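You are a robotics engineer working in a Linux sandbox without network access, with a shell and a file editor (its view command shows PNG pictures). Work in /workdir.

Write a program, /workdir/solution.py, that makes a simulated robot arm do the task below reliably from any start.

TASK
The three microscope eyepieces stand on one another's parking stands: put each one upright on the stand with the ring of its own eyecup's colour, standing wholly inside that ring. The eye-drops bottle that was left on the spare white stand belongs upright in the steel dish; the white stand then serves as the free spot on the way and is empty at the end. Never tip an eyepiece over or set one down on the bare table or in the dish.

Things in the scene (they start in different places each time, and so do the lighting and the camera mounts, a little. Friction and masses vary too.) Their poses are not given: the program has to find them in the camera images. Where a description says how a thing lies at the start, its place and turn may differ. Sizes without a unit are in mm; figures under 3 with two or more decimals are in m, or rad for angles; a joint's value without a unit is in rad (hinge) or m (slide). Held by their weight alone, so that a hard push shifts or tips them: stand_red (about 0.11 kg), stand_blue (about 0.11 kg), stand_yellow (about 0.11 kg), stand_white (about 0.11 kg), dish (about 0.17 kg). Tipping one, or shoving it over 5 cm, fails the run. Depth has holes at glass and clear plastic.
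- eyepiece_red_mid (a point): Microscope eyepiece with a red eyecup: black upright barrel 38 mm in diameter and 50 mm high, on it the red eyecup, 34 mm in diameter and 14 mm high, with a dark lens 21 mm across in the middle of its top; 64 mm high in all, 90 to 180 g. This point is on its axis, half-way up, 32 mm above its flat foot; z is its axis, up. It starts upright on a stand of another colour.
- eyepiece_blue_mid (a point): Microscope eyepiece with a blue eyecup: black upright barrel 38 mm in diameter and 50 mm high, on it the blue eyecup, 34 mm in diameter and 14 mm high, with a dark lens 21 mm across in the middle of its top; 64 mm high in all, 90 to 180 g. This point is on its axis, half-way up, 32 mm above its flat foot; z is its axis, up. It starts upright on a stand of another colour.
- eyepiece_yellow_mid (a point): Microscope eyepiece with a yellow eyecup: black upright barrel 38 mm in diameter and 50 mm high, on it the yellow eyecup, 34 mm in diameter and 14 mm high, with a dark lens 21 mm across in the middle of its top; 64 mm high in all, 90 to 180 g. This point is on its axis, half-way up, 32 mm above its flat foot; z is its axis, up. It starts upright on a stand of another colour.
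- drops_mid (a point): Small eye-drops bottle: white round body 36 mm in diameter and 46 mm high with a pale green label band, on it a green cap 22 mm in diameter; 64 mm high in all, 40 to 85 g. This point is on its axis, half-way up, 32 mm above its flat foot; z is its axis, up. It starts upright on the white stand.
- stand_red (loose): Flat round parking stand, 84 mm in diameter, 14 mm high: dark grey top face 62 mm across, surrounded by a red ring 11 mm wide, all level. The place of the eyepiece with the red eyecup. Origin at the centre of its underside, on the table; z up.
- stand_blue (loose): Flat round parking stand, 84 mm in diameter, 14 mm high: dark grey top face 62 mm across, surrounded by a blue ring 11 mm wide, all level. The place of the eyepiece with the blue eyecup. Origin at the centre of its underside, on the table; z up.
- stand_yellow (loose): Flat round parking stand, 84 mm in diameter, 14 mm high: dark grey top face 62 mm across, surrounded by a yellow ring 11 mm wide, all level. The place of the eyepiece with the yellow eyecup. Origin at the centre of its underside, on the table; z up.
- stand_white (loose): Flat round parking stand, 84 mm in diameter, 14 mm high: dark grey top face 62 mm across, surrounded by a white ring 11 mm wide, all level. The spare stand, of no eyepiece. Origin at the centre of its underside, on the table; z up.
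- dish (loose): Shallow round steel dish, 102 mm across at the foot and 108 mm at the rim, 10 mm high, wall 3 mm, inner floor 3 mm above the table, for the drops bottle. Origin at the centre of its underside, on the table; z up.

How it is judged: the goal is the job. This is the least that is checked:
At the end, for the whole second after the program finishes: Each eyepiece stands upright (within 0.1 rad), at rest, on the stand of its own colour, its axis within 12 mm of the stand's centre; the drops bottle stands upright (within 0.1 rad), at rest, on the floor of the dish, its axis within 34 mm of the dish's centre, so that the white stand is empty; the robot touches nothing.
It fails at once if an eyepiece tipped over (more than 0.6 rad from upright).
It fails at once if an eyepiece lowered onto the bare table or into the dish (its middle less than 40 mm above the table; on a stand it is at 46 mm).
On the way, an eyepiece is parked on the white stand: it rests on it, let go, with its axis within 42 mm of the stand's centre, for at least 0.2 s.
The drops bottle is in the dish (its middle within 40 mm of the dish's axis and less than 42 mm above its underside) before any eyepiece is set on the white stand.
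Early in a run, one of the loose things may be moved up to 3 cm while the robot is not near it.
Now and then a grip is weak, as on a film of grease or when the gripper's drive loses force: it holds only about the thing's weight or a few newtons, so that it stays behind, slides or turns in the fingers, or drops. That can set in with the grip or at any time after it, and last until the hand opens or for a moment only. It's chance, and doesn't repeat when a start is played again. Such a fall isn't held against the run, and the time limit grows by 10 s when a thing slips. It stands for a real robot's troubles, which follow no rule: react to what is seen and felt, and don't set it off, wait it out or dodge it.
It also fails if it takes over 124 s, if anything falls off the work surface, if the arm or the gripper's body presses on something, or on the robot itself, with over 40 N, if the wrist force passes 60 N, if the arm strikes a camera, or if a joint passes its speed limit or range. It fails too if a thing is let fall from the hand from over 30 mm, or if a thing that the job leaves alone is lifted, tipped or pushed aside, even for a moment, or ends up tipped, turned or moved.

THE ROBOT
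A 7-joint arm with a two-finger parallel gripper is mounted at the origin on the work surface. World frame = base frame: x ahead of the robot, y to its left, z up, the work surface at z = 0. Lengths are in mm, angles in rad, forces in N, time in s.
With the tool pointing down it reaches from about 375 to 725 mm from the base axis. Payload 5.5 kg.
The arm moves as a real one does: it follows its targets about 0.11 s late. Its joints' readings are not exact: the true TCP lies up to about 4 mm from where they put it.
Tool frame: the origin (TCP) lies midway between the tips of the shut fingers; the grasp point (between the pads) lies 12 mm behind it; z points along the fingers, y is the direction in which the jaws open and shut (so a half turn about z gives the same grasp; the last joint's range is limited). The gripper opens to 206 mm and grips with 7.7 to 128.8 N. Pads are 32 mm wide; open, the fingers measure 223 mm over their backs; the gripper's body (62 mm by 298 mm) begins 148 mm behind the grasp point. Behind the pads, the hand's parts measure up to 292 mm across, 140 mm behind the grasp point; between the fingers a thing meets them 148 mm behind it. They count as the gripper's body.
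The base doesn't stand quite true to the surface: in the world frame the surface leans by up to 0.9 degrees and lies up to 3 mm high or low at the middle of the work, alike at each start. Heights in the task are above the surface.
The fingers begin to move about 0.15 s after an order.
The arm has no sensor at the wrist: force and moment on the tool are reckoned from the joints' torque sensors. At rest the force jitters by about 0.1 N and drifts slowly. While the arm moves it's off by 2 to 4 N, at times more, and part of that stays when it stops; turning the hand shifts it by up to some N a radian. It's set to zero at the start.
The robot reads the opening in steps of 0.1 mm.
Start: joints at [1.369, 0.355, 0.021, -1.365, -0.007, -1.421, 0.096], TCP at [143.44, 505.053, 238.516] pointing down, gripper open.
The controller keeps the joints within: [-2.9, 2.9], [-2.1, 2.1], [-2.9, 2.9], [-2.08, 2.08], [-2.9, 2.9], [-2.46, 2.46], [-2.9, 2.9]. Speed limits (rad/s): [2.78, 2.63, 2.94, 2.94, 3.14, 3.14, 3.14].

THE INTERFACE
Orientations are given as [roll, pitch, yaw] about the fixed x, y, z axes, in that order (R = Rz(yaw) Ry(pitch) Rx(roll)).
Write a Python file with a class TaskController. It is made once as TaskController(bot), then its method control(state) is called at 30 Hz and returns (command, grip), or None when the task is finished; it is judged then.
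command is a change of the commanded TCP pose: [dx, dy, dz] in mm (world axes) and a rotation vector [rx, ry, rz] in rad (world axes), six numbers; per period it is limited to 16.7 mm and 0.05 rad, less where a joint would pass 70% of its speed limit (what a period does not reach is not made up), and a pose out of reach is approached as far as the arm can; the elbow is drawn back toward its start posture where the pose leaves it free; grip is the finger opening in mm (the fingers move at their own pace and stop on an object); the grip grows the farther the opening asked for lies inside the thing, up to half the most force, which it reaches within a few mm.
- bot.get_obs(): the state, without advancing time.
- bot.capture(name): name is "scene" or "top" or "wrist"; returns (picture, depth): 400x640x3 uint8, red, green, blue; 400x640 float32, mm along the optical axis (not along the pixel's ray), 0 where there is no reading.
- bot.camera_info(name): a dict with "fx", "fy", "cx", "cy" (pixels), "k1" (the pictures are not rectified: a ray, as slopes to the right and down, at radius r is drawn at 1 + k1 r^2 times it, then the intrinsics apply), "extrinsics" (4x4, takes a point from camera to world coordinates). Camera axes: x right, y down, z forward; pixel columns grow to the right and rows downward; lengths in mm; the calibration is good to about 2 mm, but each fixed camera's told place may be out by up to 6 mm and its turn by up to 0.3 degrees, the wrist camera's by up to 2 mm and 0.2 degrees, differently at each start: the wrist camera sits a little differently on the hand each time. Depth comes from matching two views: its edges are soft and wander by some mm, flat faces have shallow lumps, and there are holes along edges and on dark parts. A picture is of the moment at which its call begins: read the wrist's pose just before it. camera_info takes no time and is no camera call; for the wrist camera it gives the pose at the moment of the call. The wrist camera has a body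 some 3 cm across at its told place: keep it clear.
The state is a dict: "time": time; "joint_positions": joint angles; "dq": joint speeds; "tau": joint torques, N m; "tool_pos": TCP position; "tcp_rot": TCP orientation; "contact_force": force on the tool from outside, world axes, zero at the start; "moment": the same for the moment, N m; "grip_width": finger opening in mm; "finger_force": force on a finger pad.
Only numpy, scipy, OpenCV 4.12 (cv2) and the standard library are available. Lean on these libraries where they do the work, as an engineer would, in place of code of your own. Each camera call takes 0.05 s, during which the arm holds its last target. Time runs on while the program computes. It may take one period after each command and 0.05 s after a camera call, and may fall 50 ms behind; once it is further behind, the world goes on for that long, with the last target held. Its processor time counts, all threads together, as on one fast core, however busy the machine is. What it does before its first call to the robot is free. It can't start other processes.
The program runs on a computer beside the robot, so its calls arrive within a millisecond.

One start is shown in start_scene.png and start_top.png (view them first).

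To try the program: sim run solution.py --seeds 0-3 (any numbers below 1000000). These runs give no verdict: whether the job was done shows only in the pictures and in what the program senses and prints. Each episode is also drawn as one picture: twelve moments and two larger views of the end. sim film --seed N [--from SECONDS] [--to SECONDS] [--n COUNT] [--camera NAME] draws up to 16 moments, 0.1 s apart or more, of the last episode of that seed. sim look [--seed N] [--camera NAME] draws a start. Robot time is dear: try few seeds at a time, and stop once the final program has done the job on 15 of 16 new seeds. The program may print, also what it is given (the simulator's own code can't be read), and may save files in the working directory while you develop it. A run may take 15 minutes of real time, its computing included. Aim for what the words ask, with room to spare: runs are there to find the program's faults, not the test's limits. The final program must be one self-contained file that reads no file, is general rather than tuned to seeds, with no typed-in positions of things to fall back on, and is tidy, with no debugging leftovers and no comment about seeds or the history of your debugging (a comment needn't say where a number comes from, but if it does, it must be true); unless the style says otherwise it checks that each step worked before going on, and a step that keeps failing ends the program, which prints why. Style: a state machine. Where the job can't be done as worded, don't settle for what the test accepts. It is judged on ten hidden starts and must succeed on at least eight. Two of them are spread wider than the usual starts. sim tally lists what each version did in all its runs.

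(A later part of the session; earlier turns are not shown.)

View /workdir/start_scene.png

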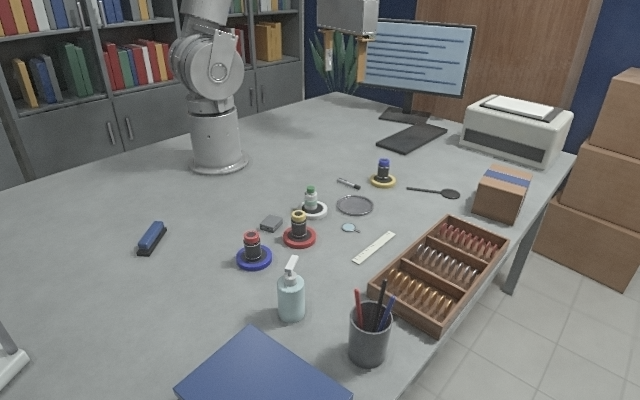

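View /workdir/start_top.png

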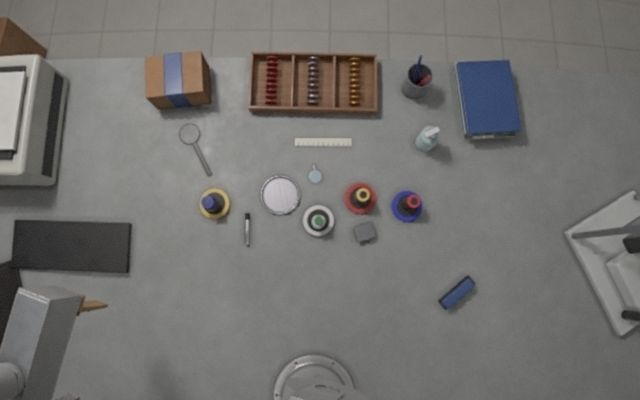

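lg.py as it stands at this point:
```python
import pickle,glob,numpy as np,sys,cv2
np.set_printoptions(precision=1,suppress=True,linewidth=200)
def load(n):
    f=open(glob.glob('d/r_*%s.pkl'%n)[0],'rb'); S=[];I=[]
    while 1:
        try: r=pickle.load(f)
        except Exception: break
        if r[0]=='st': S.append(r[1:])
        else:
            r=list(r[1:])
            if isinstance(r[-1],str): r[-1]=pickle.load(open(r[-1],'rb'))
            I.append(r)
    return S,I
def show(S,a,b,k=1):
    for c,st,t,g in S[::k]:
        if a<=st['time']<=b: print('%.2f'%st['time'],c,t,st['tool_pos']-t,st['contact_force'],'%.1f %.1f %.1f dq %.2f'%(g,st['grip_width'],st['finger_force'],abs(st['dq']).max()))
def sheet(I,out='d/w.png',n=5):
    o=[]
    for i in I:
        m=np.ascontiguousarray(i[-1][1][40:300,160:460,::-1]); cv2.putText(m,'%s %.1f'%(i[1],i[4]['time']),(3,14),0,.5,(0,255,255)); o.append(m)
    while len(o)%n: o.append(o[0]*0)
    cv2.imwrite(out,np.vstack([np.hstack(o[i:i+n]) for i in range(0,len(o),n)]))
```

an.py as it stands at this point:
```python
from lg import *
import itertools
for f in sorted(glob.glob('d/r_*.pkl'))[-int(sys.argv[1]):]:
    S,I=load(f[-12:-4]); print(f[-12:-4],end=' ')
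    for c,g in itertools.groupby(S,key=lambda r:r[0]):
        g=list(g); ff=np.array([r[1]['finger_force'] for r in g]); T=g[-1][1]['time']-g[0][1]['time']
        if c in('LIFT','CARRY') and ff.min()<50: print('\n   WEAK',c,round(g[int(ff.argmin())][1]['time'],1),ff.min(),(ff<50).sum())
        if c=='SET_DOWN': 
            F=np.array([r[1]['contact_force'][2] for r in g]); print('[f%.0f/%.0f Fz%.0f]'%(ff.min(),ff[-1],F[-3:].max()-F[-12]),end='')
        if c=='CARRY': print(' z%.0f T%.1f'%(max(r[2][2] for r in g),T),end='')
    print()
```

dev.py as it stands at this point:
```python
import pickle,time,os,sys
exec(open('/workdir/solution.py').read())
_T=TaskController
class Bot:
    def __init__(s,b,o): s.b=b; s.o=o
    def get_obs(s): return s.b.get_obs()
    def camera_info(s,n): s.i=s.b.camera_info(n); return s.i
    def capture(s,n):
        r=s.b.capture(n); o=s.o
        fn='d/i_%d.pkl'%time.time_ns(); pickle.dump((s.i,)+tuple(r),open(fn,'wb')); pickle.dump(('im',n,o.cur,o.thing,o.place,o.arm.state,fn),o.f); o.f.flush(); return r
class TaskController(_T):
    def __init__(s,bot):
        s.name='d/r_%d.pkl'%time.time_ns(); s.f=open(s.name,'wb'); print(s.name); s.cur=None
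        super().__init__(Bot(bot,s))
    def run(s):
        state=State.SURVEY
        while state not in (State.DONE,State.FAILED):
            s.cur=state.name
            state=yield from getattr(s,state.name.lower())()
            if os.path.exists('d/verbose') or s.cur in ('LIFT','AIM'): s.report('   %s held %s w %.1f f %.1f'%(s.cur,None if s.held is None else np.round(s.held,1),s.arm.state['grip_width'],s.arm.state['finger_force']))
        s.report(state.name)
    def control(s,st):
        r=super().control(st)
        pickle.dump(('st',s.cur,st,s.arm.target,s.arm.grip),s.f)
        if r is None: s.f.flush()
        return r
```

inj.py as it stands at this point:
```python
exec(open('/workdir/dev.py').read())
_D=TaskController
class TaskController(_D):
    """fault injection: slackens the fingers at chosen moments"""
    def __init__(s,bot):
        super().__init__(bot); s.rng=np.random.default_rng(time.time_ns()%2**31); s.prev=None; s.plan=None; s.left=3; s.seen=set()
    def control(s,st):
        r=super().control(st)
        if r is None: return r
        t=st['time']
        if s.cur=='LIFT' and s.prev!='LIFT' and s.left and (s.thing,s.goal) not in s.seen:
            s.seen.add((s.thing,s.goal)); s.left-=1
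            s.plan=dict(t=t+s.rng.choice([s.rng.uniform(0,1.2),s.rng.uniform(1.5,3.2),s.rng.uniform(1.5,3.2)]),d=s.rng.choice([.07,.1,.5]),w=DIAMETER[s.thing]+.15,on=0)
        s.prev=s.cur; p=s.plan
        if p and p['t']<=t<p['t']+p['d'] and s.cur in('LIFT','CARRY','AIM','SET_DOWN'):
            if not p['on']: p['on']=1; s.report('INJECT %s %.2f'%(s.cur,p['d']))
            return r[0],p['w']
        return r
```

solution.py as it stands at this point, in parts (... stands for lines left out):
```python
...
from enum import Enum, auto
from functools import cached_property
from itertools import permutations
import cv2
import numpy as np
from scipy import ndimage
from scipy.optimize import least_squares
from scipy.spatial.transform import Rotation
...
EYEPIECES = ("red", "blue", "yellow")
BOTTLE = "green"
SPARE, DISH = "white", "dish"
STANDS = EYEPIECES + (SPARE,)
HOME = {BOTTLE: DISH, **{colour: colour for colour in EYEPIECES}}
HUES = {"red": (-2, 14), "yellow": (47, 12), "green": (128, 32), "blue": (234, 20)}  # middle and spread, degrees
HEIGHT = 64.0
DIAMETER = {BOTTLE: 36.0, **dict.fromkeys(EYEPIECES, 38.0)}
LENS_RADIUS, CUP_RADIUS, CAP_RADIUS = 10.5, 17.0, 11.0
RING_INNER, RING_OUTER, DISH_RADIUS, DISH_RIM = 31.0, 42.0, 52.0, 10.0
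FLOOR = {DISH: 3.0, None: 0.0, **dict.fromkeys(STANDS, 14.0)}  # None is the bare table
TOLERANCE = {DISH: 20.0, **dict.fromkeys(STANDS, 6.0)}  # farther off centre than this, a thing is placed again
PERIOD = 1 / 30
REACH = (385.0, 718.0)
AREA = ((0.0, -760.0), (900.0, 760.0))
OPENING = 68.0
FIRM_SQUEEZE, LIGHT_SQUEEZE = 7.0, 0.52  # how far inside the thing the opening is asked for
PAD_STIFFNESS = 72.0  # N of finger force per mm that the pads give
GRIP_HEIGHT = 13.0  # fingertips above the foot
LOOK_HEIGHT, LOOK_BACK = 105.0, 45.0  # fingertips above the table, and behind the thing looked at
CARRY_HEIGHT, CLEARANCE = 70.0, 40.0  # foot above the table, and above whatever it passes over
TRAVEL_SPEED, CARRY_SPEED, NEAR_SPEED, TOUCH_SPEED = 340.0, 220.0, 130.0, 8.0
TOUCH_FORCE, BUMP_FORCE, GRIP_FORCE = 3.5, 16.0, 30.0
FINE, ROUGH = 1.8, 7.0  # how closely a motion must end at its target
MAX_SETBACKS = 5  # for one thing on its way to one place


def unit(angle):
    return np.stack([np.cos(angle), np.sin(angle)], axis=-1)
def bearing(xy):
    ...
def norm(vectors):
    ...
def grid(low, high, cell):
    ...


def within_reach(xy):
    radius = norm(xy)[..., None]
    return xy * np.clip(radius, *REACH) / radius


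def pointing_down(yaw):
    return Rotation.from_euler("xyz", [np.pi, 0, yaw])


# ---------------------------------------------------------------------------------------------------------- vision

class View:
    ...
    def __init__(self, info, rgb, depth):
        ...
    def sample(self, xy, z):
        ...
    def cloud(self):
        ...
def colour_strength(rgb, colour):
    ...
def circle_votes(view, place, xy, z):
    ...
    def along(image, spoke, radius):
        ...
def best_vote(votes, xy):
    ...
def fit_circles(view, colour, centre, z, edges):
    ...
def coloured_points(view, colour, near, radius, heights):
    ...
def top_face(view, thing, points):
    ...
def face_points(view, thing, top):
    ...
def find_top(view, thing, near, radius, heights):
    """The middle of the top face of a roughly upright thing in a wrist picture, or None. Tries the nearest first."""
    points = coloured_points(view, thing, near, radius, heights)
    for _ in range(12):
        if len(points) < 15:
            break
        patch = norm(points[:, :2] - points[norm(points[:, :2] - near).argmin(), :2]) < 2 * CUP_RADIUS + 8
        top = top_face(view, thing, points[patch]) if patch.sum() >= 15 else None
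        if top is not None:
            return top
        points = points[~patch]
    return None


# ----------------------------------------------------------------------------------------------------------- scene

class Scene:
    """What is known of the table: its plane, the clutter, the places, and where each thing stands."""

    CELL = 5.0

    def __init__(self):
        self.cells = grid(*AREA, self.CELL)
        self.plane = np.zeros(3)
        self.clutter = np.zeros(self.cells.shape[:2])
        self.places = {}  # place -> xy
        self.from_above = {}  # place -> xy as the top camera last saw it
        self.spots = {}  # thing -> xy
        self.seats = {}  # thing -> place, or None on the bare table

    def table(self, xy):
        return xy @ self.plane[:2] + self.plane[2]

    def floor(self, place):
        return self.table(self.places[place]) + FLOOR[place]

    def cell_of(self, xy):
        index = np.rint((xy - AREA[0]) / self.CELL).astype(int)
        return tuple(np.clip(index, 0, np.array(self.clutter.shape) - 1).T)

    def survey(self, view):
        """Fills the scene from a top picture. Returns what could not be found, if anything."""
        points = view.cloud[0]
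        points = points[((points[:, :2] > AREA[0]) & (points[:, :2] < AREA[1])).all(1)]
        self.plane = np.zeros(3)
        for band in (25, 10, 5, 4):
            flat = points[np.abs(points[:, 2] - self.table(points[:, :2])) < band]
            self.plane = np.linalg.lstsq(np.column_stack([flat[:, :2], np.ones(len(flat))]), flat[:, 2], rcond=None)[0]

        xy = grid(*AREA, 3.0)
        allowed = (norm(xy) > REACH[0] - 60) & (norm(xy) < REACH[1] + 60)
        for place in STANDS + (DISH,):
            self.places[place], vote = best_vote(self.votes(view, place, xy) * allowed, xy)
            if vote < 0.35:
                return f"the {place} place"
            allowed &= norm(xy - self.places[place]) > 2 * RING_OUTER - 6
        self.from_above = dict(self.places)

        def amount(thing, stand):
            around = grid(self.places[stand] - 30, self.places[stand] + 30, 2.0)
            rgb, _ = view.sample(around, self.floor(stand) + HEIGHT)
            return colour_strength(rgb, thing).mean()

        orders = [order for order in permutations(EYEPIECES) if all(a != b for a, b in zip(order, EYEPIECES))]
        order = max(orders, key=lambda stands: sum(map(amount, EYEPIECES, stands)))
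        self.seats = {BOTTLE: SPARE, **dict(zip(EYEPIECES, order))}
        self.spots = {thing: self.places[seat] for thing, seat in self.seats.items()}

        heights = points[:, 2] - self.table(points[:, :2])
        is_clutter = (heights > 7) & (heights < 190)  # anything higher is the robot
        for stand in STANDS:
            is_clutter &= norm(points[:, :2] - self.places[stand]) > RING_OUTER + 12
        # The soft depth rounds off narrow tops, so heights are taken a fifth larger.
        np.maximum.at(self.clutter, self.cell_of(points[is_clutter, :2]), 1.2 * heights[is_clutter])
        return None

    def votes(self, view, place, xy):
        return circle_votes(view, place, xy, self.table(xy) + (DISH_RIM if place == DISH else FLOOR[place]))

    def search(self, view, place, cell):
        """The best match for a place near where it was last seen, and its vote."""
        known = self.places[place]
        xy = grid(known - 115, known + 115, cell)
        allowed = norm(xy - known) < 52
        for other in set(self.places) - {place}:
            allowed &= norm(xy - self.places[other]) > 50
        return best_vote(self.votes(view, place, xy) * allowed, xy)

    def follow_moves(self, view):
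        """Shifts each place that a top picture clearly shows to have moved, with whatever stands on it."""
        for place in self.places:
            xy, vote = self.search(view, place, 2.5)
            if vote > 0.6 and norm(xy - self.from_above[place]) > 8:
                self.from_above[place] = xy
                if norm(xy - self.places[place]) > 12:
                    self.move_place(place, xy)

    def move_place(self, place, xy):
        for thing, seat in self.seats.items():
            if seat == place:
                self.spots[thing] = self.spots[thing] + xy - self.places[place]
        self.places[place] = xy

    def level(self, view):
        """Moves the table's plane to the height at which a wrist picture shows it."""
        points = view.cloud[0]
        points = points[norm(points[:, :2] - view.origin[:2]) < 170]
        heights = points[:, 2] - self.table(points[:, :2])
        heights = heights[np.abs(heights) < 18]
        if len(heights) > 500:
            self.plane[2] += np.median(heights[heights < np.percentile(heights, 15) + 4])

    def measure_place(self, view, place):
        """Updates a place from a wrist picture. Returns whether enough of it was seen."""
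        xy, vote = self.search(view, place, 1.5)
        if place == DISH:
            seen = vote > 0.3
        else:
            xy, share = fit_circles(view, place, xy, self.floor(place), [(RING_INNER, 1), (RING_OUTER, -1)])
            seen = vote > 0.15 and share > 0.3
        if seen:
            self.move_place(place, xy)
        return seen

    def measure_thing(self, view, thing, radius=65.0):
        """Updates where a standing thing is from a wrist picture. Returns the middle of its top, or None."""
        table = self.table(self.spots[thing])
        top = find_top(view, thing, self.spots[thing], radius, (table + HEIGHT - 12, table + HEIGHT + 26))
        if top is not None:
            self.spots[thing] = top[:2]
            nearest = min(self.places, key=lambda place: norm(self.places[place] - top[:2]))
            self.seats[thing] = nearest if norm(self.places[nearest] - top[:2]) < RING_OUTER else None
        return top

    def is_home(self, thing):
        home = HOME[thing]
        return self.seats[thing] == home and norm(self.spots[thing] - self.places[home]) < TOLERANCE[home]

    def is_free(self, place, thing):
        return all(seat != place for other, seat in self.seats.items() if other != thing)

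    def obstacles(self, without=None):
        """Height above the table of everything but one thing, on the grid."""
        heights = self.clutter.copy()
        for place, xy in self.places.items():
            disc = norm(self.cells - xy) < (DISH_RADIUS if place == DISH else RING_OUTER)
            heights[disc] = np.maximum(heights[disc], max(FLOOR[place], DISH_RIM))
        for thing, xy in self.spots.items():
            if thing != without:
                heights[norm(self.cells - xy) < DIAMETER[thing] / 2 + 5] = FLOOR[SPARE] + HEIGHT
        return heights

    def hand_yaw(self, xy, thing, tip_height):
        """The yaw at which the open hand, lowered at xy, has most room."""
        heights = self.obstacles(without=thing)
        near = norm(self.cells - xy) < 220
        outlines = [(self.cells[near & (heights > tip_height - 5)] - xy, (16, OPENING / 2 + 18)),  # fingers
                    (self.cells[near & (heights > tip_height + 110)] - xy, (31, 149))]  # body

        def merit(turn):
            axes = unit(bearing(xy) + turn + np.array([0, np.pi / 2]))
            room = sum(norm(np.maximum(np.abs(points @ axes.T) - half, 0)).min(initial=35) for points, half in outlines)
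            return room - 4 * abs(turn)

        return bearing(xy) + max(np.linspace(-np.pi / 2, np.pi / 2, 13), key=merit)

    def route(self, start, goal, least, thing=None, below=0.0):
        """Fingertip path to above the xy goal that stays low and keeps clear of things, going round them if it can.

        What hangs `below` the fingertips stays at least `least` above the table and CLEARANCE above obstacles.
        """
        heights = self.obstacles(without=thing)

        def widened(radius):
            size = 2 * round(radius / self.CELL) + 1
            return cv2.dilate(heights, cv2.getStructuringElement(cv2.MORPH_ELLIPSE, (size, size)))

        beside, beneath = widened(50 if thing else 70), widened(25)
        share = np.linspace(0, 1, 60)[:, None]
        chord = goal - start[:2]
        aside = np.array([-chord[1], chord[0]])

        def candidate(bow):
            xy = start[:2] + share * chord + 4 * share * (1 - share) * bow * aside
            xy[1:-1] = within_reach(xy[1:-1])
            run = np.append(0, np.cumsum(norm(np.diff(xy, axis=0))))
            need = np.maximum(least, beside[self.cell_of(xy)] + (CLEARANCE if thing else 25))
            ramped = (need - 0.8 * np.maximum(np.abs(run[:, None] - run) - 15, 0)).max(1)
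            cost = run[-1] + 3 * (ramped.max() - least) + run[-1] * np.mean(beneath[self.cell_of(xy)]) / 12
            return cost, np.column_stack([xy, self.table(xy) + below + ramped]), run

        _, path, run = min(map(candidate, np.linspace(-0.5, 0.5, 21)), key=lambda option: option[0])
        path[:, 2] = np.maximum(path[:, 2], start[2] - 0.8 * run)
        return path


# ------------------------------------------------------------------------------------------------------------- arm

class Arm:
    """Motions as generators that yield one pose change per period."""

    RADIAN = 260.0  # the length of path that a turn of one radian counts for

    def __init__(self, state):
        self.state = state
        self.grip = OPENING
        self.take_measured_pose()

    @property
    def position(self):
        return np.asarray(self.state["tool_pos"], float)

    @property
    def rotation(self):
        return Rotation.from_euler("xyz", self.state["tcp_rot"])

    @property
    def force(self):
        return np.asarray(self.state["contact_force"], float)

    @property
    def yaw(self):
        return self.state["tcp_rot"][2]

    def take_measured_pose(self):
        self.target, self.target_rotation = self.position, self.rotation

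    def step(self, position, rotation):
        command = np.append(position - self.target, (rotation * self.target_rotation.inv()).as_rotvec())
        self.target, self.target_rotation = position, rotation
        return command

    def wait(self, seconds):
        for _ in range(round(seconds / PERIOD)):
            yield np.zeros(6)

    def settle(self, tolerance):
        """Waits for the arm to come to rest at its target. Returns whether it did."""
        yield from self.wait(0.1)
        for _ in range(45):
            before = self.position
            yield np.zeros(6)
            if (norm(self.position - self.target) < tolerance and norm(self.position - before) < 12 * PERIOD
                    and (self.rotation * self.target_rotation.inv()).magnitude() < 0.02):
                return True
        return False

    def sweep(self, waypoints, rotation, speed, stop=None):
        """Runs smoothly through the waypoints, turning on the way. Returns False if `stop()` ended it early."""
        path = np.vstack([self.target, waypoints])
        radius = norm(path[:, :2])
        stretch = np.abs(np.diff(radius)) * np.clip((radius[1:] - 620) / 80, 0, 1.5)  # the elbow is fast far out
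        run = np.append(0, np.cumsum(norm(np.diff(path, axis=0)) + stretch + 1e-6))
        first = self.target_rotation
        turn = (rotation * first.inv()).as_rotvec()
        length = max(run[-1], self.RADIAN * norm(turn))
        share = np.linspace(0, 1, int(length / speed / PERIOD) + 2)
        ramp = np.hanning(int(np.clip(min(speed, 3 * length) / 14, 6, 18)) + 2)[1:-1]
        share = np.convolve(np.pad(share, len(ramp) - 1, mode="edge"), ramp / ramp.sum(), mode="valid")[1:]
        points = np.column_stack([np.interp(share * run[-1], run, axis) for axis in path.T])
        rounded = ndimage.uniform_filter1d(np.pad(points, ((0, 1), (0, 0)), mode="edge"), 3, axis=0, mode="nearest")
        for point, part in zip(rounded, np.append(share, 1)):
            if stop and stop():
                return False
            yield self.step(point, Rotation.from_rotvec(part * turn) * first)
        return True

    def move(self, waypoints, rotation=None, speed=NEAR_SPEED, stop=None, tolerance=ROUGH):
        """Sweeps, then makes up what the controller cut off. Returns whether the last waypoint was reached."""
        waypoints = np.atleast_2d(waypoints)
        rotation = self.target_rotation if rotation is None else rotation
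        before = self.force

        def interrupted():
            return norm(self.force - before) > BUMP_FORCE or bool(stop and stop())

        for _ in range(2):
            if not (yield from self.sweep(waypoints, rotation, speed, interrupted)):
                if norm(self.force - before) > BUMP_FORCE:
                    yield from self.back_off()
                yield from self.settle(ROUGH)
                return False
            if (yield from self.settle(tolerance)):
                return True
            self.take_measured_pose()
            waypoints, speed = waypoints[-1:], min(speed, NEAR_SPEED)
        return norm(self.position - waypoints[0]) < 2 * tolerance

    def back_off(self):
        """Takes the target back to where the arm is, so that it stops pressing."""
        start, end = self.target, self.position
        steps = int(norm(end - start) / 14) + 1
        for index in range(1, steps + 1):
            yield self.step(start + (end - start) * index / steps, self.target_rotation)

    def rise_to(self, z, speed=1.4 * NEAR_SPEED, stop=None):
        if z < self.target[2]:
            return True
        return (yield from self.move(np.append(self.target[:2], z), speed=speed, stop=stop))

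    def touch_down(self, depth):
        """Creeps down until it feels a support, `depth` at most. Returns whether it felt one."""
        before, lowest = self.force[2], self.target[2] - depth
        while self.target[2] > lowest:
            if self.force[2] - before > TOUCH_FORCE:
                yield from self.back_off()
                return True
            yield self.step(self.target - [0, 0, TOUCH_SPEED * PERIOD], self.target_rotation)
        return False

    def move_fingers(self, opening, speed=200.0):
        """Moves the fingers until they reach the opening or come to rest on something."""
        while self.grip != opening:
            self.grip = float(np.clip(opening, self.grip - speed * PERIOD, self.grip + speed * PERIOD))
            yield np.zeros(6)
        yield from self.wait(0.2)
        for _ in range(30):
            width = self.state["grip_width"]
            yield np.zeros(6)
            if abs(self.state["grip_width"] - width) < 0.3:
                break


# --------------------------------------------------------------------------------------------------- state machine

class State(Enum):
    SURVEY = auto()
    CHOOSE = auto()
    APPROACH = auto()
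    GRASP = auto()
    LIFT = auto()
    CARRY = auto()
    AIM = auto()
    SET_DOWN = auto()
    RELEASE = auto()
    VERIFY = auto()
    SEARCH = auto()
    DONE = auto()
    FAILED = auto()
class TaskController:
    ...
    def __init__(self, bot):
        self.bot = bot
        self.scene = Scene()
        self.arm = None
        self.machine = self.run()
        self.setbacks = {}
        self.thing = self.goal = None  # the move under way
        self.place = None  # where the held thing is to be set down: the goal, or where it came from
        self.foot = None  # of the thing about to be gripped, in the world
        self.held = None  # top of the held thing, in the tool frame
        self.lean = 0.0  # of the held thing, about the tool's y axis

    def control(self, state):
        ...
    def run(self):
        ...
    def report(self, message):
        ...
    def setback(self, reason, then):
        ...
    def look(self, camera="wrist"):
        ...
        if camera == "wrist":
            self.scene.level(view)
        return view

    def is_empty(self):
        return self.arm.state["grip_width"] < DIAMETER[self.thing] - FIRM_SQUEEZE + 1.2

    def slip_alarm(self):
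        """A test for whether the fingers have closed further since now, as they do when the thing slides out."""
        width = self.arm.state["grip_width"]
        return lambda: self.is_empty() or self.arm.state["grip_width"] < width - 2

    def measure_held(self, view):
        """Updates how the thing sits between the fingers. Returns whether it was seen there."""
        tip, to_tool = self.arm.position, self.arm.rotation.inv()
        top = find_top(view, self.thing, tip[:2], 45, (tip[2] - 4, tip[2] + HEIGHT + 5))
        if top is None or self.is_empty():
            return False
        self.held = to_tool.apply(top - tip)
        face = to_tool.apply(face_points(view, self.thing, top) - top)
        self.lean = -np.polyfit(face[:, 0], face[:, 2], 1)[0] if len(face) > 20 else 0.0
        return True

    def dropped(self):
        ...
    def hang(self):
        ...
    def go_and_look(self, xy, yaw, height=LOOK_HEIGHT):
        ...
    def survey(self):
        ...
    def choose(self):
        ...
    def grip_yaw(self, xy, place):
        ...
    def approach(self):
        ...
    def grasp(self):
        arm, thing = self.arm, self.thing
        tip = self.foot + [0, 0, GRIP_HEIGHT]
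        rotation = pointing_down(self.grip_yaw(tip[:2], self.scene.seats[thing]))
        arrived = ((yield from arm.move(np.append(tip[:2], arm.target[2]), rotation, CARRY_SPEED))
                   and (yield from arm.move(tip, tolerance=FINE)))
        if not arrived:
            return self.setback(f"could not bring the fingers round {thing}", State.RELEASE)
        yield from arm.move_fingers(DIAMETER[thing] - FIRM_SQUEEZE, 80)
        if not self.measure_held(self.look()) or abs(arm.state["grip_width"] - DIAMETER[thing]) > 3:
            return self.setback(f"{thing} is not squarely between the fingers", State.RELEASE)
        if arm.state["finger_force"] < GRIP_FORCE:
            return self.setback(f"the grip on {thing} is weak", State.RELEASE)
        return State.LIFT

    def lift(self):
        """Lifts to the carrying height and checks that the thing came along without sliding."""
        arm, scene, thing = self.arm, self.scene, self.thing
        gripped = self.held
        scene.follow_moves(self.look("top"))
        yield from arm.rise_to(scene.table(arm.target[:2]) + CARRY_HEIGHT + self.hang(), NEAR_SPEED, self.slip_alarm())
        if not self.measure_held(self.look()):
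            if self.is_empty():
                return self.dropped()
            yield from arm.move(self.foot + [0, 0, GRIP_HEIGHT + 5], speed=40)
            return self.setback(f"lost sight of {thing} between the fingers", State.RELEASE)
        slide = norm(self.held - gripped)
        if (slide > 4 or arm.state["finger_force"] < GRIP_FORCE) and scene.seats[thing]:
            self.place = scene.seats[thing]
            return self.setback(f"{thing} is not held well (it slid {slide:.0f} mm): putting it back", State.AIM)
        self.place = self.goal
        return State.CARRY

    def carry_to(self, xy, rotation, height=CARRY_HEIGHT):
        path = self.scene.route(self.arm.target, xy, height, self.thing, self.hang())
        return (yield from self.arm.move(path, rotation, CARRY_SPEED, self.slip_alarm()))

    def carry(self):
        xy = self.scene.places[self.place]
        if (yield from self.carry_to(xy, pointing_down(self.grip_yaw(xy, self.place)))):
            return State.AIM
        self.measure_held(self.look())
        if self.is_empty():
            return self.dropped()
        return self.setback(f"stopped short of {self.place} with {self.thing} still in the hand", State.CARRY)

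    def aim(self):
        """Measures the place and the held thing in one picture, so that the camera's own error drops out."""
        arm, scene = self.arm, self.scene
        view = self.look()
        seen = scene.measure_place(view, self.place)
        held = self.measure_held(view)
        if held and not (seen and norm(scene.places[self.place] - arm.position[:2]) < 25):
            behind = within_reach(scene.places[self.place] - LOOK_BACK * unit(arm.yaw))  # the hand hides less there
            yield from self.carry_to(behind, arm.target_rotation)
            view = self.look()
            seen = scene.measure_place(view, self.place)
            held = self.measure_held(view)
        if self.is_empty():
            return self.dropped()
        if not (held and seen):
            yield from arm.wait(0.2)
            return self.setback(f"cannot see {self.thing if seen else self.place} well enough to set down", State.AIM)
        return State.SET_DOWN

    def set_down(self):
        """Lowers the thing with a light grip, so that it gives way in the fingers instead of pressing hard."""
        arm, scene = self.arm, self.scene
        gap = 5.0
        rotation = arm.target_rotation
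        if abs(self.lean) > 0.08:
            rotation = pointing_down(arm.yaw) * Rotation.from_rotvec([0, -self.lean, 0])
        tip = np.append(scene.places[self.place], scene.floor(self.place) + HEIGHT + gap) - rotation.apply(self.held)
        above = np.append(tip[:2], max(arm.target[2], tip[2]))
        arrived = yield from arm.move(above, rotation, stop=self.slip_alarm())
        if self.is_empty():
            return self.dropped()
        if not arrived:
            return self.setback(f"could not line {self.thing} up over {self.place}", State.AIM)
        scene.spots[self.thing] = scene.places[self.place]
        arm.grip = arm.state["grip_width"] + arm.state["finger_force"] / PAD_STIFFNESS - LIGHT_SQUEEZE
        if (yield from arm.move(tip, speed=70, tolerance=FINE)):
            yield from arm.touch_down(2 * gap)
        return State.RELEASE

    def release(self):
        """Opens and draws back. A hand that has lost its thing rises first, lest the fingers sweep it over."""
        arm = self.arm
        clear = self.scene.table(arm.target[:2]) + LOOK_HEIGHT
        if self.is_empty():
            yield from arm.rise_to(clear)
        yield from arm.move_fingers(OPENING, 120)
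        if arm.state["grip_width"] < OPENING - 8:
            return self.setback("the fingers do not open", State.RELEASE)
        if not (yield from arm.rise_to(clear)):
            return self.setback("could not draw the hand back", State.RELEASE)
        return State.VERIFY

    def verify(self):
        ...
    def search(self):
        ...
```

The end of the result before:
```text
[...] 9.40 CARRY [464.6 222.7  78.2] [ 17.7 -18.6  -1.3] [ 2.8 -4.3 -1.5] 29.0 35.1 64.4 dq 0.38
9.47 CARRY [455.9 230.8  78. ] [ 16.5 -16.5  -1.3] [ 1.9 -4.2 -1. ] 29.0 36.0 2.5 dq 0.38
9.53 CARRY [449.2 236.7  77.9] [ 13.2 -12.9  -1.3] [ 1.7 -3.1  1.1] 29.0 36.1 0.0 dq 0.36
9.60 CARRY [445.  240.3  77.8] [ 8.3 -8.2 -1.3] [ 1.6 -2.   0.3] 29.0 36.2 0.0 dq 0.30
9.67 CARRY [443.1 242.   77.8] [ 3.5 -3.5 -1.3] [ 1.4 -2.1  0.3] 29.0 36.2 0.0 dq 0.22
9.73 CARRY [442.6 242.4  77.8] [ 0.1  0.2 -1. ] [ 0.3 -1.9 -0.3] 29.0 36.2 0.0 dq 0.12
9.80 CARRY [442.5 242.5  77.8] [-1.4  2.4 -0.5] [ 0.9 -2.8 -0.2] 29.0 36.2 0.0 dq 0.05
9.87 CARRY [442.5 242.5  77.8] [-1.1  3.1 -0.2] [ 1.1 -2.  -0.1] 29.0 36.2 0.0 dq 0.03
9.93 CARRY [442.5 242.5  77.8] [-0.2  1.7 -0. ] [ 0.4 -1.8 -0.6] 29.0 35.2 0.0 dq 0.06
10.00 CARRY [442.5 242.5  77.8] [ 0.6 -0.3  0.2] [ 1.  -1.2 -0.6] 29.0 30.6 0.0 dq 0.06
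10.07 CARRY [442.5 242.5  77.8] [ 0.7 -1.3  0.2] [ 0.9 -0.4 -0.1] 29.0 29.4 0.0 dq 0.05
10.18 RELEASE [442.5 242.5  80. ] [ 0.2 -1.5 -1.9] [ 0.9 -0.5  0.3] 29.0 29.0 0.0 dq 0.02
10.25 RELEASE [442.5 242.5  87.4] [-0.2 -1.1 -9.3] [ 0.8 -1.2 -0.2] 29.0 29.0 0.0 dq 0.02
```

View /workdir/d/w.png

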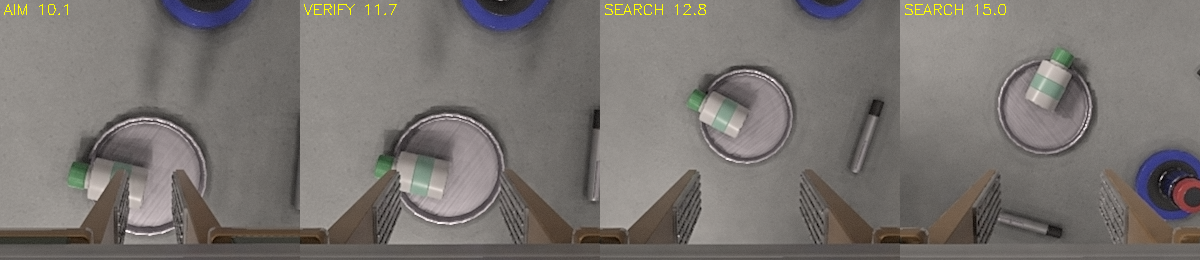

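```bash
cd /workdir; python3 - <<'E'
s=open('solution.py').read()
def rep(a,b):
    global s
    assert s.count(a)==1,(a,s.count(a)); s=s.replace(a,b)
def between(a,b,new):
    global s
    i=s.index(a); j=s.index(b,i) if b else len(s); s=s[:i]+new+s[j:]
rep('''def pointing_down(yaw):''','''def hand_turn(rotation, xy):
    """The hand's yaw from straight outward, which is about what the last joint has to provide."""
    return (rotation.as_euler("xyz")[2] - bearing(xy) + np.pi) % (2 * np.pi) - np.pi


def pointing_down(yaw):''')
rep('''        turn = (rotation * first.inv()).as_rotvec()
        length = max(run[-1], self.RADIAN * norm(turn))
''','''        twist = hand_turn(rotation, path[-1]) - hand_turn(first, path[0])
        spin = np.array([0, 0, twist + bearing(path[-1]) - bearing(path[0])])
        tilt = (Rotation.from_rotvec(-spin) * rotation * first.inv()).as_rotvec()
        length = max(run[-1], self.RADIAN * max(norm(spin) + norm(tilt), abs(twist)))
''')
rep("Rotation.from_rotvec(part * turn) * first","Rotation.from_rotvec(part * spin) * Rotation.from_rotvec(part * tilt) * first")
rep("    SET_DOWN = auto()\n","    LOWER = auto()\n    SET_DOWN = auto()\n    REGRIP = auto()\n")
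rep('''State.AIM)
        return State.SET_DOWN''','''State.AIM)
        return State.LOWER''')
between("    def set_down(self)","    def release",'''    def pose_over_place(self, gap):
        """The hand's pose that holds the thing upright with its foot a gap above the middle of the place."""
        rotation = self.arm.target_rotation
        if abs(self.lean - self.arm.pitch) > 0.08:
            rotation = pointing_down(self.arm.yaw) * Rotation.from_rotvec([0, -self.lean, 0])
        top = np.append(self.scene.places[self.place], self.scene.floor(self.place) + HEIGHT + gap)
        return top - rotation.apply(self.held), rotation

    def lower(self):
        """Lowers the thing only so far that it cannot land by sliding in the fingers, and measures it again."""
        arm = self.arm
        tip, rotation = self.pose_over_place(32.0)
        tip[2] = min(tip[2], arm.target[2])
        arrived = yield from arm.move([np.append(tip[:2], arm.target[2]), tip], rotation, stop=self.slip_alarm())
        held = self.measure_held(self.look())
        if self.is_empty():
            return self.dropped()
        if not (arrived and held):
            return self.setback(f"could not line {self.thing} up over {self.place}", State.AIM)
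        return State.SET_DOWN

    def set_down(self):
        """Lands the thing with a light grip, so that it gives way in the fingers instead of pressing hard."""
        arm, gap = self.arm, 5.0
        self.scene.spots[self.thing] = self.scene.places[self.place]
        arm.grip = arm.state["grip_width"] + arm.state["finger_force"] / PAD_STIFFNESS - LIGHT_SQUEEZE
        if (yield from arm.move(*self.pose_over_place(gap), speed=60, tolerance=FINE)):
            yield from arm.touch_down(2 * gap)
        return State.RELEASE if self.place == self.goal else State.REGRIP

    def regrip(self):
        """Lets go of a thing that was badly held and, if it stands between the fingers, takes it afresh."""
        yield from self.arm.move_fingers(OPENING)
        top = self.scene.measure_thing(self.look(), self.thing)
        if top is None or norm(top[:2] - self.arm.position[:2]) > 8:
            return State.RELEASE
        self.foot = top - [0, 0, HEIGHT]
        return State.GRASP

''')
rep('''the grip on {thing} is weak", State.RELEASE''','''the grip on {thing} is weak", State.REGRIP''')
rep('''        return self.state["tcp_rot"][2]
''','''        return self.state["tcp_rot"][2]

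    @property
    def pitch(self):
        return self.state["tcp_rot"][1]
''')
open('solution.py','w').write(s)
E
python3 - <<'E'
from solution import *
# sign check: thing leaning by a about tool y; after the correction it must be upright and lean == pitch
a=.3; up=Rotation.from_rotvec([0,a,0]).apply([0,0,-1]); ex=Rotation.from_rotvec([0,a,0]).apply([1,0,0]); lean=-ex[2]/ex[0]
R=pointing_down(.7)*Rotation.from_rotvec([0,-lean,0]); print(lean,R.apply(up),R.as_euler('xyz'))
E
rm d/r_* d/i_*; sed -i "s/ or s.cur in ('LIFT','AIM')//" dev.py; sim run dev.py --seeds 10-17 | grep -v -e '->' -e drawn
cat > an.py <<'E'
from lg import *
import itertools
from scipy.spatial.transform import Rotation
from solution import View,find_top
for f in sorted(glob.glob('d/r_*.pkl'))[-int(sys.argv[1]):]:
    S,I=load(f[-12:-4]); print(f[-12:-4],'q7 %.1f'%max(abs(r[1]['joint_positions'][6]) for r in S),end=' ')
    for c,cur,th,pl,st,d in I:
        if c=='wrist' and cur in('GRASP','LIFT','AIM','LOWER'):
            tip=st['tool_pos']; t=find_top(View(*d),th,tip[:2],45,(tip[2]-4,tip[2]+69)); print(('|' if cur=='GRASP' else '')+('--' if t is None else '%.0f'%(t[2]-tip[2])),end=' ')
    print()
    for k,g in itertools.groupby(S,key=lambda r:(r[3]<32 and r[0] in('LIFT','CARRY','AIM','LOWER') and r[1]['finger_force']<60)):
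        g=list(g)
        if k: print('  ',g[0][0],'%.2f-%.2f'%(g[0][1]['time'],g[-1][1]['time']),np.array([r[1]['finger_force'] for r in g])[:14])
E
python3 an.py 8
```

```text
0.30933624960962325 [0.00714065 0.00601449 0.99995642] [3.14159265 0.30933625 0.7       ]
seed 10: ran (65.03 s, 0.36 s of it while the program computed)
  peaks (forces smoothed over 0.04 s; joint_speed as a share of its limit): {'wrist_N': 20.58, 'joint_speed': 0.35}
  printed:
    d/r_1799225169431859648.pkl
      15.5 s  green stands on dish, 4.1 mm off centre
      26.3 s  red stands on white, 0.6 mm off centre
      39.6 s  blue stands on blue, 1.2 mm off centre
      51.1 s  yellow stands on yellow, 1.9 mm off centre
      63.6 s  red stands on red, 1.5 mm off centre
      63.7 s  DONE
seed 11: ran (65.53 s, 0.37 s of it while the program computed)
  peaks (forces smoothed over 0.04 s; joint_speed as a share of its limit): {'wrist_N': 20.04, 'joint_speed': 0.38}
  printed:
    d/r_1799225169453939173.pkl
      14.2 s  green stands on dish, 3.6 mm off centre
      25.7 s  red stands on white, 0.6 mm off centre
      38.8 s  blue stands on blue, 2.0 mm off centre
      51.1 s  yellow stands on yellow, 0.6 mm off centre
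      64.1 s  red stands on red, 1.9 mm off centre
      64.2 s  DONE
seed 12: ran (69.55 s, 0.38 s of it while the program computed)
  peaks (forces smoothed over 0.04 s; joint_speed as a share of its limit): {'wrist_N': 23.12, 'joint_speed': 0.38}
  printed:
    d/r_1799225169448102719.pkl
      15.0 s  green stands on dish, 1.7 mm off centre
      21.5 s  blue is not held well (it slid 31 mm): putting it back
      32.9 s  blue stands on white, 0.4 mm off centre
      43.3 s  yellow stands on yellow, 0.8 mm off centre
      56.1 s  red stands on red, 1.7 mm off centre
      68.1 s  blue stands on blue, 0.6 mm off centre
      68.2 s  DONE
seed 13: ran (64.33 s, 0.37 s of it while the program computed)
  peaks (forces smoothed over 0.04 s; joint_speed as a share of its limit): {'wrist_N': 21.89, 'joint_speed': 0.31}
  printed:
    d/r_1799225169485965266.pkl
      12.8 s  green stands on dish, 6.8 mm off centre
      23.7 s  red stands on white, 1.7 mm off centre
      29.0 s  blue is not held well (it slid 0 mm): putting it back
      39.8 s  blue stands on blue, 0.4 mm off centre
      50.7 s  yellow stands on yellow, 1.9 mm off centre
      62.9 s  red stands on red, 1.3 mm off centre
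      63.0 s  DONE
seed 14: ran (65.03 s, 0.33 s of it while the program computed)
  peaks (forces smoothed over 0.04 s; joint_speed as a share of its limit): {'wrist_N': 21.43, 'joint_speed': 0.37}
  printed:
    d/r_1799225225511253639.pkl
      14.7 s  green stands on dish, 1.0 mm off centre
      26.7 s  red stands on white, 1.4 mm off centre
      40.4 s  blue stands on blue, 1.3 mm off centre
      51.8 s  yellow stands on yellow, 1.8 mm off centre
      63.6 s  red stands on red, 1.1 mm off centre
      63.7 s  DONE
seed 15: ran (67.56 s, 0.34 s of it while the program computed)
  peaks (forces smoothed over 0.04 s; joint_speed as a share of its limit): {'wrist_N': 23.67, 'joint_speed': 0.37}
  printed:
    d/r_1799225236397717855.pkl
      15.9 s  green stands on dish, 1.2 mm off centre
      26.7 s  blue stands on white, 0.7 mm off centre
      39.6 s  yellow stands on yellow, 0.7 mm off centre
      53.5 s  red stands on red, 2.2 mm off centre
      66.1 s  blue stands on blue, 0.6 mm off centre
      66.2 s  DONE
seed 16: ran (63.78 s, 0.35 s of it while the program computed)
  peaks (forces smoothed over 0.04 s; joint_speed as a share of its limit): {'wrist_N': 21.75, 'joint_speed': 0.34}
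  printed:
    d/r_1799225242857304235.pkl
      12.7 s  green stands on dish, 2.2 mm off centre
      23.4 s  blue stands on white, 0.9 mm off centre
      36.0 s  yellow stands on yellow, 1.0 mm off centre
      50.2 s  red stands on red, 2.0 mm off centre
      62.4 s  blue stands on blue, 1.3 mm off centre
      62.4 s  DONE
seed 17: ran (61.3 s, 0.37 s of it while the program computed)
  peaks (forces smoothed over 0.04 s; joint_speed as a share of its limit): {'wrist_N': 21.51, 'joint_speed': 0.36}
  printed:
    d/r_1799225256188115960.pkl
      12.6 s  green stands on dish, 0.7 mm off centre
      23.7 s  blue stands on white, 0.6 mm off centre
      35.2 s  yellow stands on yellow, 0.8 mm off centre
      48.2 s  red stands on red, 1.7 mm off centre
      59.9 s  blue stands on blue, 0.7 mm off centre
      60.0 s  DONE
8 run
31859648 q7 0.4 |51 51 48 48 |51 51 51 51 |51 51 51 51 |50 50 50 50 |51 51 51 51 
   CARRY 8.89-8.99 [48.2 15.1  6.3  5. ]
   LIFT 44.41-47.94 [46.1 45.9 45.9 45.9 45.9 45.9 45.9 45.9 45.9 45.9 45.9 45.9 45.9 45.9]
48102719 q7 0.2 |51 51 51 51 |51 20 20 20 |51 50 50 50 |51 51 51 51 |51 51 51 51 |52 52 52 52 
   LIFT 20.67-21.10 [9.  8.3 8.1 8.1 8.1 8.1 8.1 8.1 8.1 8.1 8.1 8.1 8.1 8. ]
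53939173 q7 0.3 |51 51 51 51 |52 52 52 52 |51 51 51 51 |51 51 51 51 |51 51 51 51 
85965266 q7 0.4 |51 52 51 51 |50 50 50 50 |51 51 51 39 |51 51 51 51 |50 50 50 50 |52 52 52 52 
   LIFT 28.92-29.62 [48.2 22.9 19.2 18.3 18.1 18.1 18.1 18.1 18.1 18.1 18.1 18.1 18.1 18.1]
11253639 q7 1.1 |51 51 51 51 |51 51 51 51 |51 51 51 51 |51 51 51 51 |51 51 51 51 
97717855 q7 0.3 |51 51 51 51 51 |52 52 52 52 |51 51 51 51 |51 51 51 51 |51 51 51 51 
57304235 q7 0.3 |51 52 51 52 |52 52 52 52 |51 51 51 51 |51 51 51 51 |52 52 52 52 
88115960 q7 0.3 |51 51 51 51 |51 51 51 51 |50 50 50 50 |51 51 51 51 |51 51 51 51
```

```bash
cd /workdir; cat > inj.py <<'E'
exec(open('/workdir/dev.py').read())
_D=TaskController
class TaskController(_D):
    """fault injection: slackens the fingers in mid-carry"""
    def __init__(s,bot):
        super().__init__(bot); s.rng=np.random.default_rng(time.time_ns()%2**31); s.prev=None; s.plan=None; s.left=3; s.seen=set()
    def control(s,st):
        r=super().control(st)
        if r is None: return r
        t=st['time']
        if s.cur=='CARRY' and s.prev!='CARRY' and s.left and (s.thing,s.goal) not in s.seen:
            L=norm(s.scene.places[s.goal]-s.arm.target[:2])
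            if L>180:
                s.seen.add((s.thing,s.goal)); s.left-=1
                s.plan=dict(t=t+.25+s.rng.uniform(.25,.7)*L/220,d=s.rng.choice([.13,.2,.2]),w=DIAMETER[s.thing]+.15,on=0)
        s.prev=s.cur; p=s.plan
        if p and p['t']<=t<p['t']+p['d']:
            if not p['on']: p['on']=1; s.report('INJECT %s %.2f'%(s.cur,p['d']))
            return r[0],p['w']
        return r
E
rm d/r_* d/i_*; sim run inj.py --seeds 20-23 | grep -v drawn; python3 an.py 4 | grep q7
```

```text
seed 20: ran (18.96 s, 0.38 s of it while the program computed)
  peaks (forces smoothed over 0.04 s; joint_speed as a share of its limit): {'wrist_N': 6.16, 'joint_speed': 0.43}
  printed:
    d/r_1799225336712893266.pkl
       0.5 s  green: white -> dish
       8.5 s  INJECT CARRY 0.20
       9.4 s  green slipped out of the fingers
      17.6 s  giving up: green is not standing upright anywhere near where it was last
      17.6 s  FAILED
seed 21: ran (18.72 s, 0.34 s of it while the program computed)
  peaks (forces smoothed over 0.04 s; joint_speed as a share of its limit): {'wrist_N': 6.0, 'joint_speed': 0.41}
  printed:
    d/r_1799225336878826195.pkl
       0.4 s  green: white -> dish
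       8.2 s  INJECT CARRY 0.20
       9.2 s  green slipped out of the fingers
      17.4 s  giving up: green is not standing upright anywhere near where it was last
      17.4 s  FAILED
seed 22: ran (62.79 s, 0.38 s of it while the program computed)
  peaks (forces smoothed over 0.04 s; joint_speed as a share of its limit): {'wrist_N': 26.47, 'joint_speed': 0.41}
  printed:
    d/r_1799225336791207112.pkl
       0.5 s  green: white -> dish
       7.0 s  green is not held well (it slid 0 mm): putting it back
      12.5 s  green is not held well (it slid 7 mm): putting it back
      23.4 s  green stands on dish, 1.5 mm off centre
      23.5 s  red: blue -> white
      29.7 s  INJECT CARRY 0.13
      34.2 s  red stands on white, 0.9 mm off centre
      34.3 s  blue: yellow -> blue
      44.7 s  blue stands on blue, 0.7 mm off centre
      44.8 s  yellow: red -> yellow
      52.7 s  INJECT CARRY 0.20
      53.3 s  yellow slipped out of the fingers
      61.4 s  giving up: yellow is not standing upright anywhere near where it was last
      61.4 s  FAILED
seed 23: ran (19.02 s, 0.34 s of it while the program computed)
  peaks (forces smoothed over 0.04 s; joint_speed as a share of its limit): {'wrist_N': 6.45, 'joint_speed': 0.43}
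  printed:
    d/r_1799225336906872825.pkl
       0.4 s  green: white -> dish
       8.7 s  INJECT CARRY 0.20
       9.3 s  green slipped out of the fingers
      17.7 s  giving up: green is not standing upright anywhere near where it was last
      17.7 s  FAILED
4 run
12893266 q7 1.7 |51 51 
91207112 q7 1.8 |51 51 51 51 |51 43 43 43 |51 51 51 51 |51 51 19 19 |52 52 52 52 |51 51 
78826195 q7 1.7 |51 51 
06872825 q7 1.6 |51 51
```

```bash
cd /workdir; python3 - <<'E'
from lg import *
o=[]
for n in ('3266','6195','7112','2825'):
    S,I=load(n); W=[i for i in I if i[0]=='wrist'][-5:]; o+=W
sheet(o)
E
sim film --seed 22 --from 52.8 --to 53.9 --n 12 --camera scene
```

View /workdir/d/w.png

```text
picture: /workdir/pics/part_1_22.png
```

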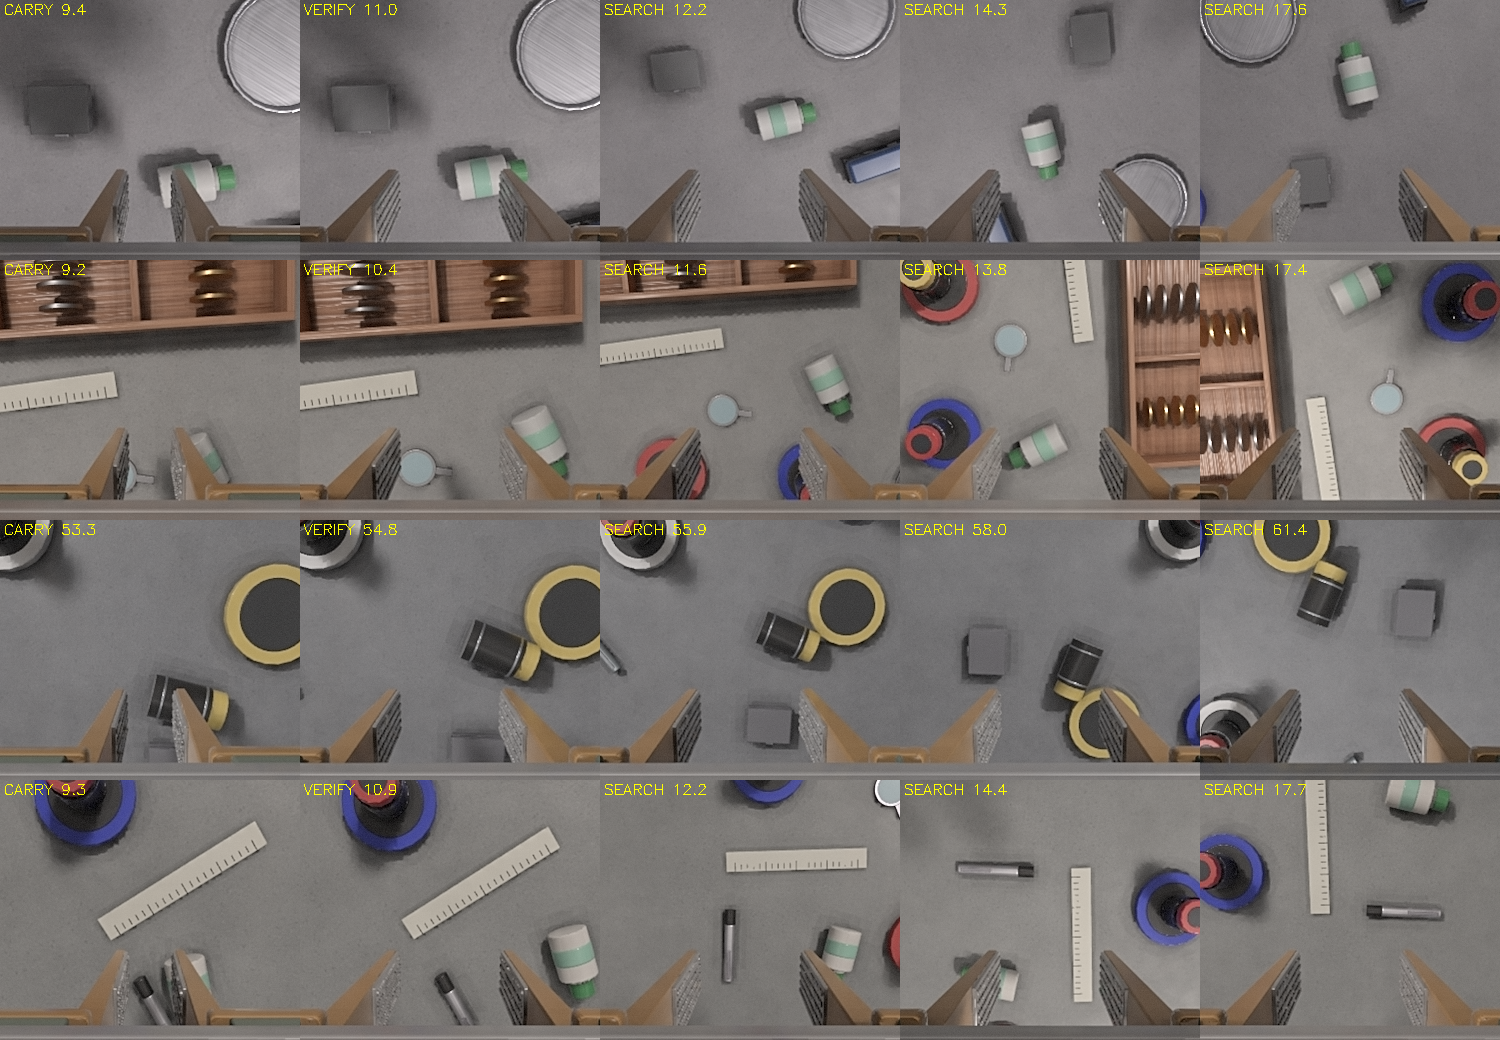

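```bash
cd /workdir; python3 - <<'E'
s=open('solution.py').read()
def rep(a,b):
    global s
    assert s.count(a)==1,(a,s.count(a)); s=s.replace(a,b)
def between(a,b,new):
    global s
    i=s.index(a); j=s.index(b,i) if b else len(s); s=s[:i]+new+s[j:]
rep("TRAVEL_SPEED, CARRY_SPEED, NEAR_SPEED, TOUCH_SPEED = 340.0, 220.0, 130.0, 8.0","TRAVEL_SPEED, CARRY_SPEED, NEAR_SPEED, WARY_SPEED, TOUCH_SPEED = 340.0, 175.0, 130.0, 70.0, 8.0")
rep("3.5, 16.0, 30.0","3.5, 16.0, 40.0")
rep('''                if norm(self.force - before) > BUMP_FORCE:
                    yield from self.back_off()
''','''                yield from self.back_off()
''')
rep("so that it stops pressing.","so that it stops short and does not press.")
between("    def slip_alarm","    def measure_held",'''    def is_weak(self):
        return self.arm.state["finger_force"] < GRIP_FORCE

    def slip_alarm(self, feel_force=True):
        """A test for whether, since now, the grip has turned weak or the fingers have closed past the thing's body."""
        width = self.arm.state["grip_width"]
        feel_force = feel_force and not self.is_weak()
        return lambda: self.is_empty() or self.arm.state["grip_width"] < width - 2 or (feel_force and self.is_weak())

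''')
rep('''        if arm.state["finger_force"] < GRIP_FORCE:
            return self.setback(f"the grip''','''        if self.is_weak():
            return self.setback(f"the grip''')
rep('''        self.foot = None  # of the thing about to be gripped, in the world
''','''        self.foot = None  # where in the world the thing's foot stands, or is to land
''')
between("        slide = norm(self.held - gripped)","    def aim",'''        slide = norm(self.held - gripped)
        if (slide > 4 or self.is_weak()) and scene.seats[thing]:
            self.place = scene.seats[thing]
            return self.setback(f"{thing} is not held well (it slid {slide:.0f} mm): putting it back", State.LOWER)
        self.place = self.goal
        return State.CARRY

    def carry_to(self, xy, rotation):
        """Carries the thing low; slowly if the grip is weak, for a thing that falls at speed topples."""
        path = self.scene.route(self.arm.target, xy, CARRY_HEIGHT, self.thing, self.hang())
        speed = WARY_SPEED if self.is_weak() else CARRY_SPEED
        return (yield from self.arm.move(path, rotation, speed, self.slip_alarm()))

    def carry(self):
        xy = self.scene.places[self.place]
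        if (yield from self.carry_to(xy, pointing_down(self.grip_yaw(xy, self.place)))):
            return State.AIM
        self.measure_held(self.look())
        if self.is_empty():
            return self.dropped()
        return self.setback(f"stopped short of {self.place} with {self.thing} still in the hand", State.CARRY)

''')
rep('''State.AIM)
        return State.LOWER''','''State.AIM)
        self.foot = np.append(scene.places[self.place], scene.floor(self.place))
        return State.LOWER''')
rep("a gap above the middle of the place.","a gap above where it is to land.")
rep('''        top = np.append(self.scene.places[self.place], self.scene.floor(self.place) + HEIGHT + gap)
        return top - rotation.apply(self.held), rotation''','''        return self.foot + [0, 0, HEIGHT + gap] - rotation.apply(self.held), rotation''')
rep('''        arrived = yield from arm.move([np.append(tip[:2], arm.target[2]), tip], rotation, stop=self.slip_alarm())
''','''        path = [np.append(tip[:2], arm.target[2]), tip]
        arrived = yield from arm.move(path, rotation, stop=self.slip_alarm(feel_force=False))
''')
rep("self.scene.spots[self.thing] = self.scene.places[self.place]","self.scene.spots[self.thing] = self.foot[:2]")
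rep("speed=60, tolerance","speed=WARY_SPEED, tolerance")
rep("GRIP_HEIGHT + 5], speed=40)","GRIP_HEIGHT + 5], speed=WARY_SPEED / 2)")
open('solution.py','w').write(s)
s=open('inj.py').read()
rep("d=s.rng.choice([.13,.2,.2])","d=.55,k=s.rng.choice([.1,.2,.25])")
rep("L/220","L/175")
rep("s.cur,p['d']))","s.cur,p['k']))")
rep("return r[0],p['w']","return r[0],p['w']-(.55 if t<p['t']+p['k'] else 0)")
open('inj.py','w').write(s)
E
rm d/r_* d/i_*; sim run inj.py --seeds 20-23 | grep -v drawn; python3 an.py 4 | grep q7
```

```text
seed 20: ran (18.98 s, 0.35 s of it while the program computed)
  peaks (forces smoothed over 0.04 s; joint_speed as a share of its limit): {'wrist_N': 5.91, 'joint_speed': 0.43}
  printed:
    d/r_1799225460074987552.pkl
       0.4 s  green: white -> dish
       8.7 s  INJECT CARRY 0.25
       9.3 s  stopped short of dish with green still in the hand
       9.6 s  green slipped out of the fingers
      17.6 s  giving up: green is not standing upright anywhere near where it was last
      17.6 s  FAILED
seed 21: ran (23.32 s, 0.38 s of it while the program computed)
  peaks (forces smoothed over 0.04 s; joint_speed as a share of its limit): {'wrist_N': 22.31, 'joint_speed': 0.41}
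  printed:
    d/r_1799225459993061543.pkl
       0.5 s  green: white -> dish
       6.1 s  green is not held well (it slid 0 mm): putting it back
      12.4 s  INJECT CARRY 0.20
      13.1 s  stopped short of dish with green still in the hand
      13.3 s  green slipped out of the fingers
      22.0 s  giving up: green is not standing upright anywhere near where it was last
      22.0 s  FAILED
seed 22: ran (29.67 s, 0.36 s of it while the program computed)
  peaks (forces smoothed over 0.04 s; joint_speed as a share of its limit): {'wrist_N': 16.99, 'joint_speed': 0.43}
  printed:
    d/r_1799225460069444908.pkl
       0.4 s  green: white -> dish
      12.6 s  green stands on dish, 1.1 mm off centre
      12.6 s  red: blue -> white
      19.2 s  INJECT CARRY 0.10
      20.1 s  red slipped out of the fingers
      28.3 s  giving up: red is not standing upright anywhere near where it was last
      28.3 s  FAILED
seed 23: ran (19.99 s, 0.36 s of it while the program computed)
  peaks (forces smoothed over 0.04 s; joint_speed as a share of its limit): {'wrist_N': 6.19, 'joint_speed': 0.43}
  printed:
    d/r_1799225459994043734.pkl
       0.4 s  green: white -> dish
       9.2 s  INJECT CARRY 0.25
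       9.8 s  stopped short of dish with green still in the hand
      10.3 s  green slipped out of the fingers
      18.6 s  giving up: green is not standing upright anywhere near where it was last
      18.6 s  FAILED
4 run
93061543 q7 1.7 |51 50 50 |50 50 
94043734 q7 1.6 |51 51 
69444908 q7 1.6 |51 51 51 51 |51 51 
74987552 q7 1.7 |51 51
```

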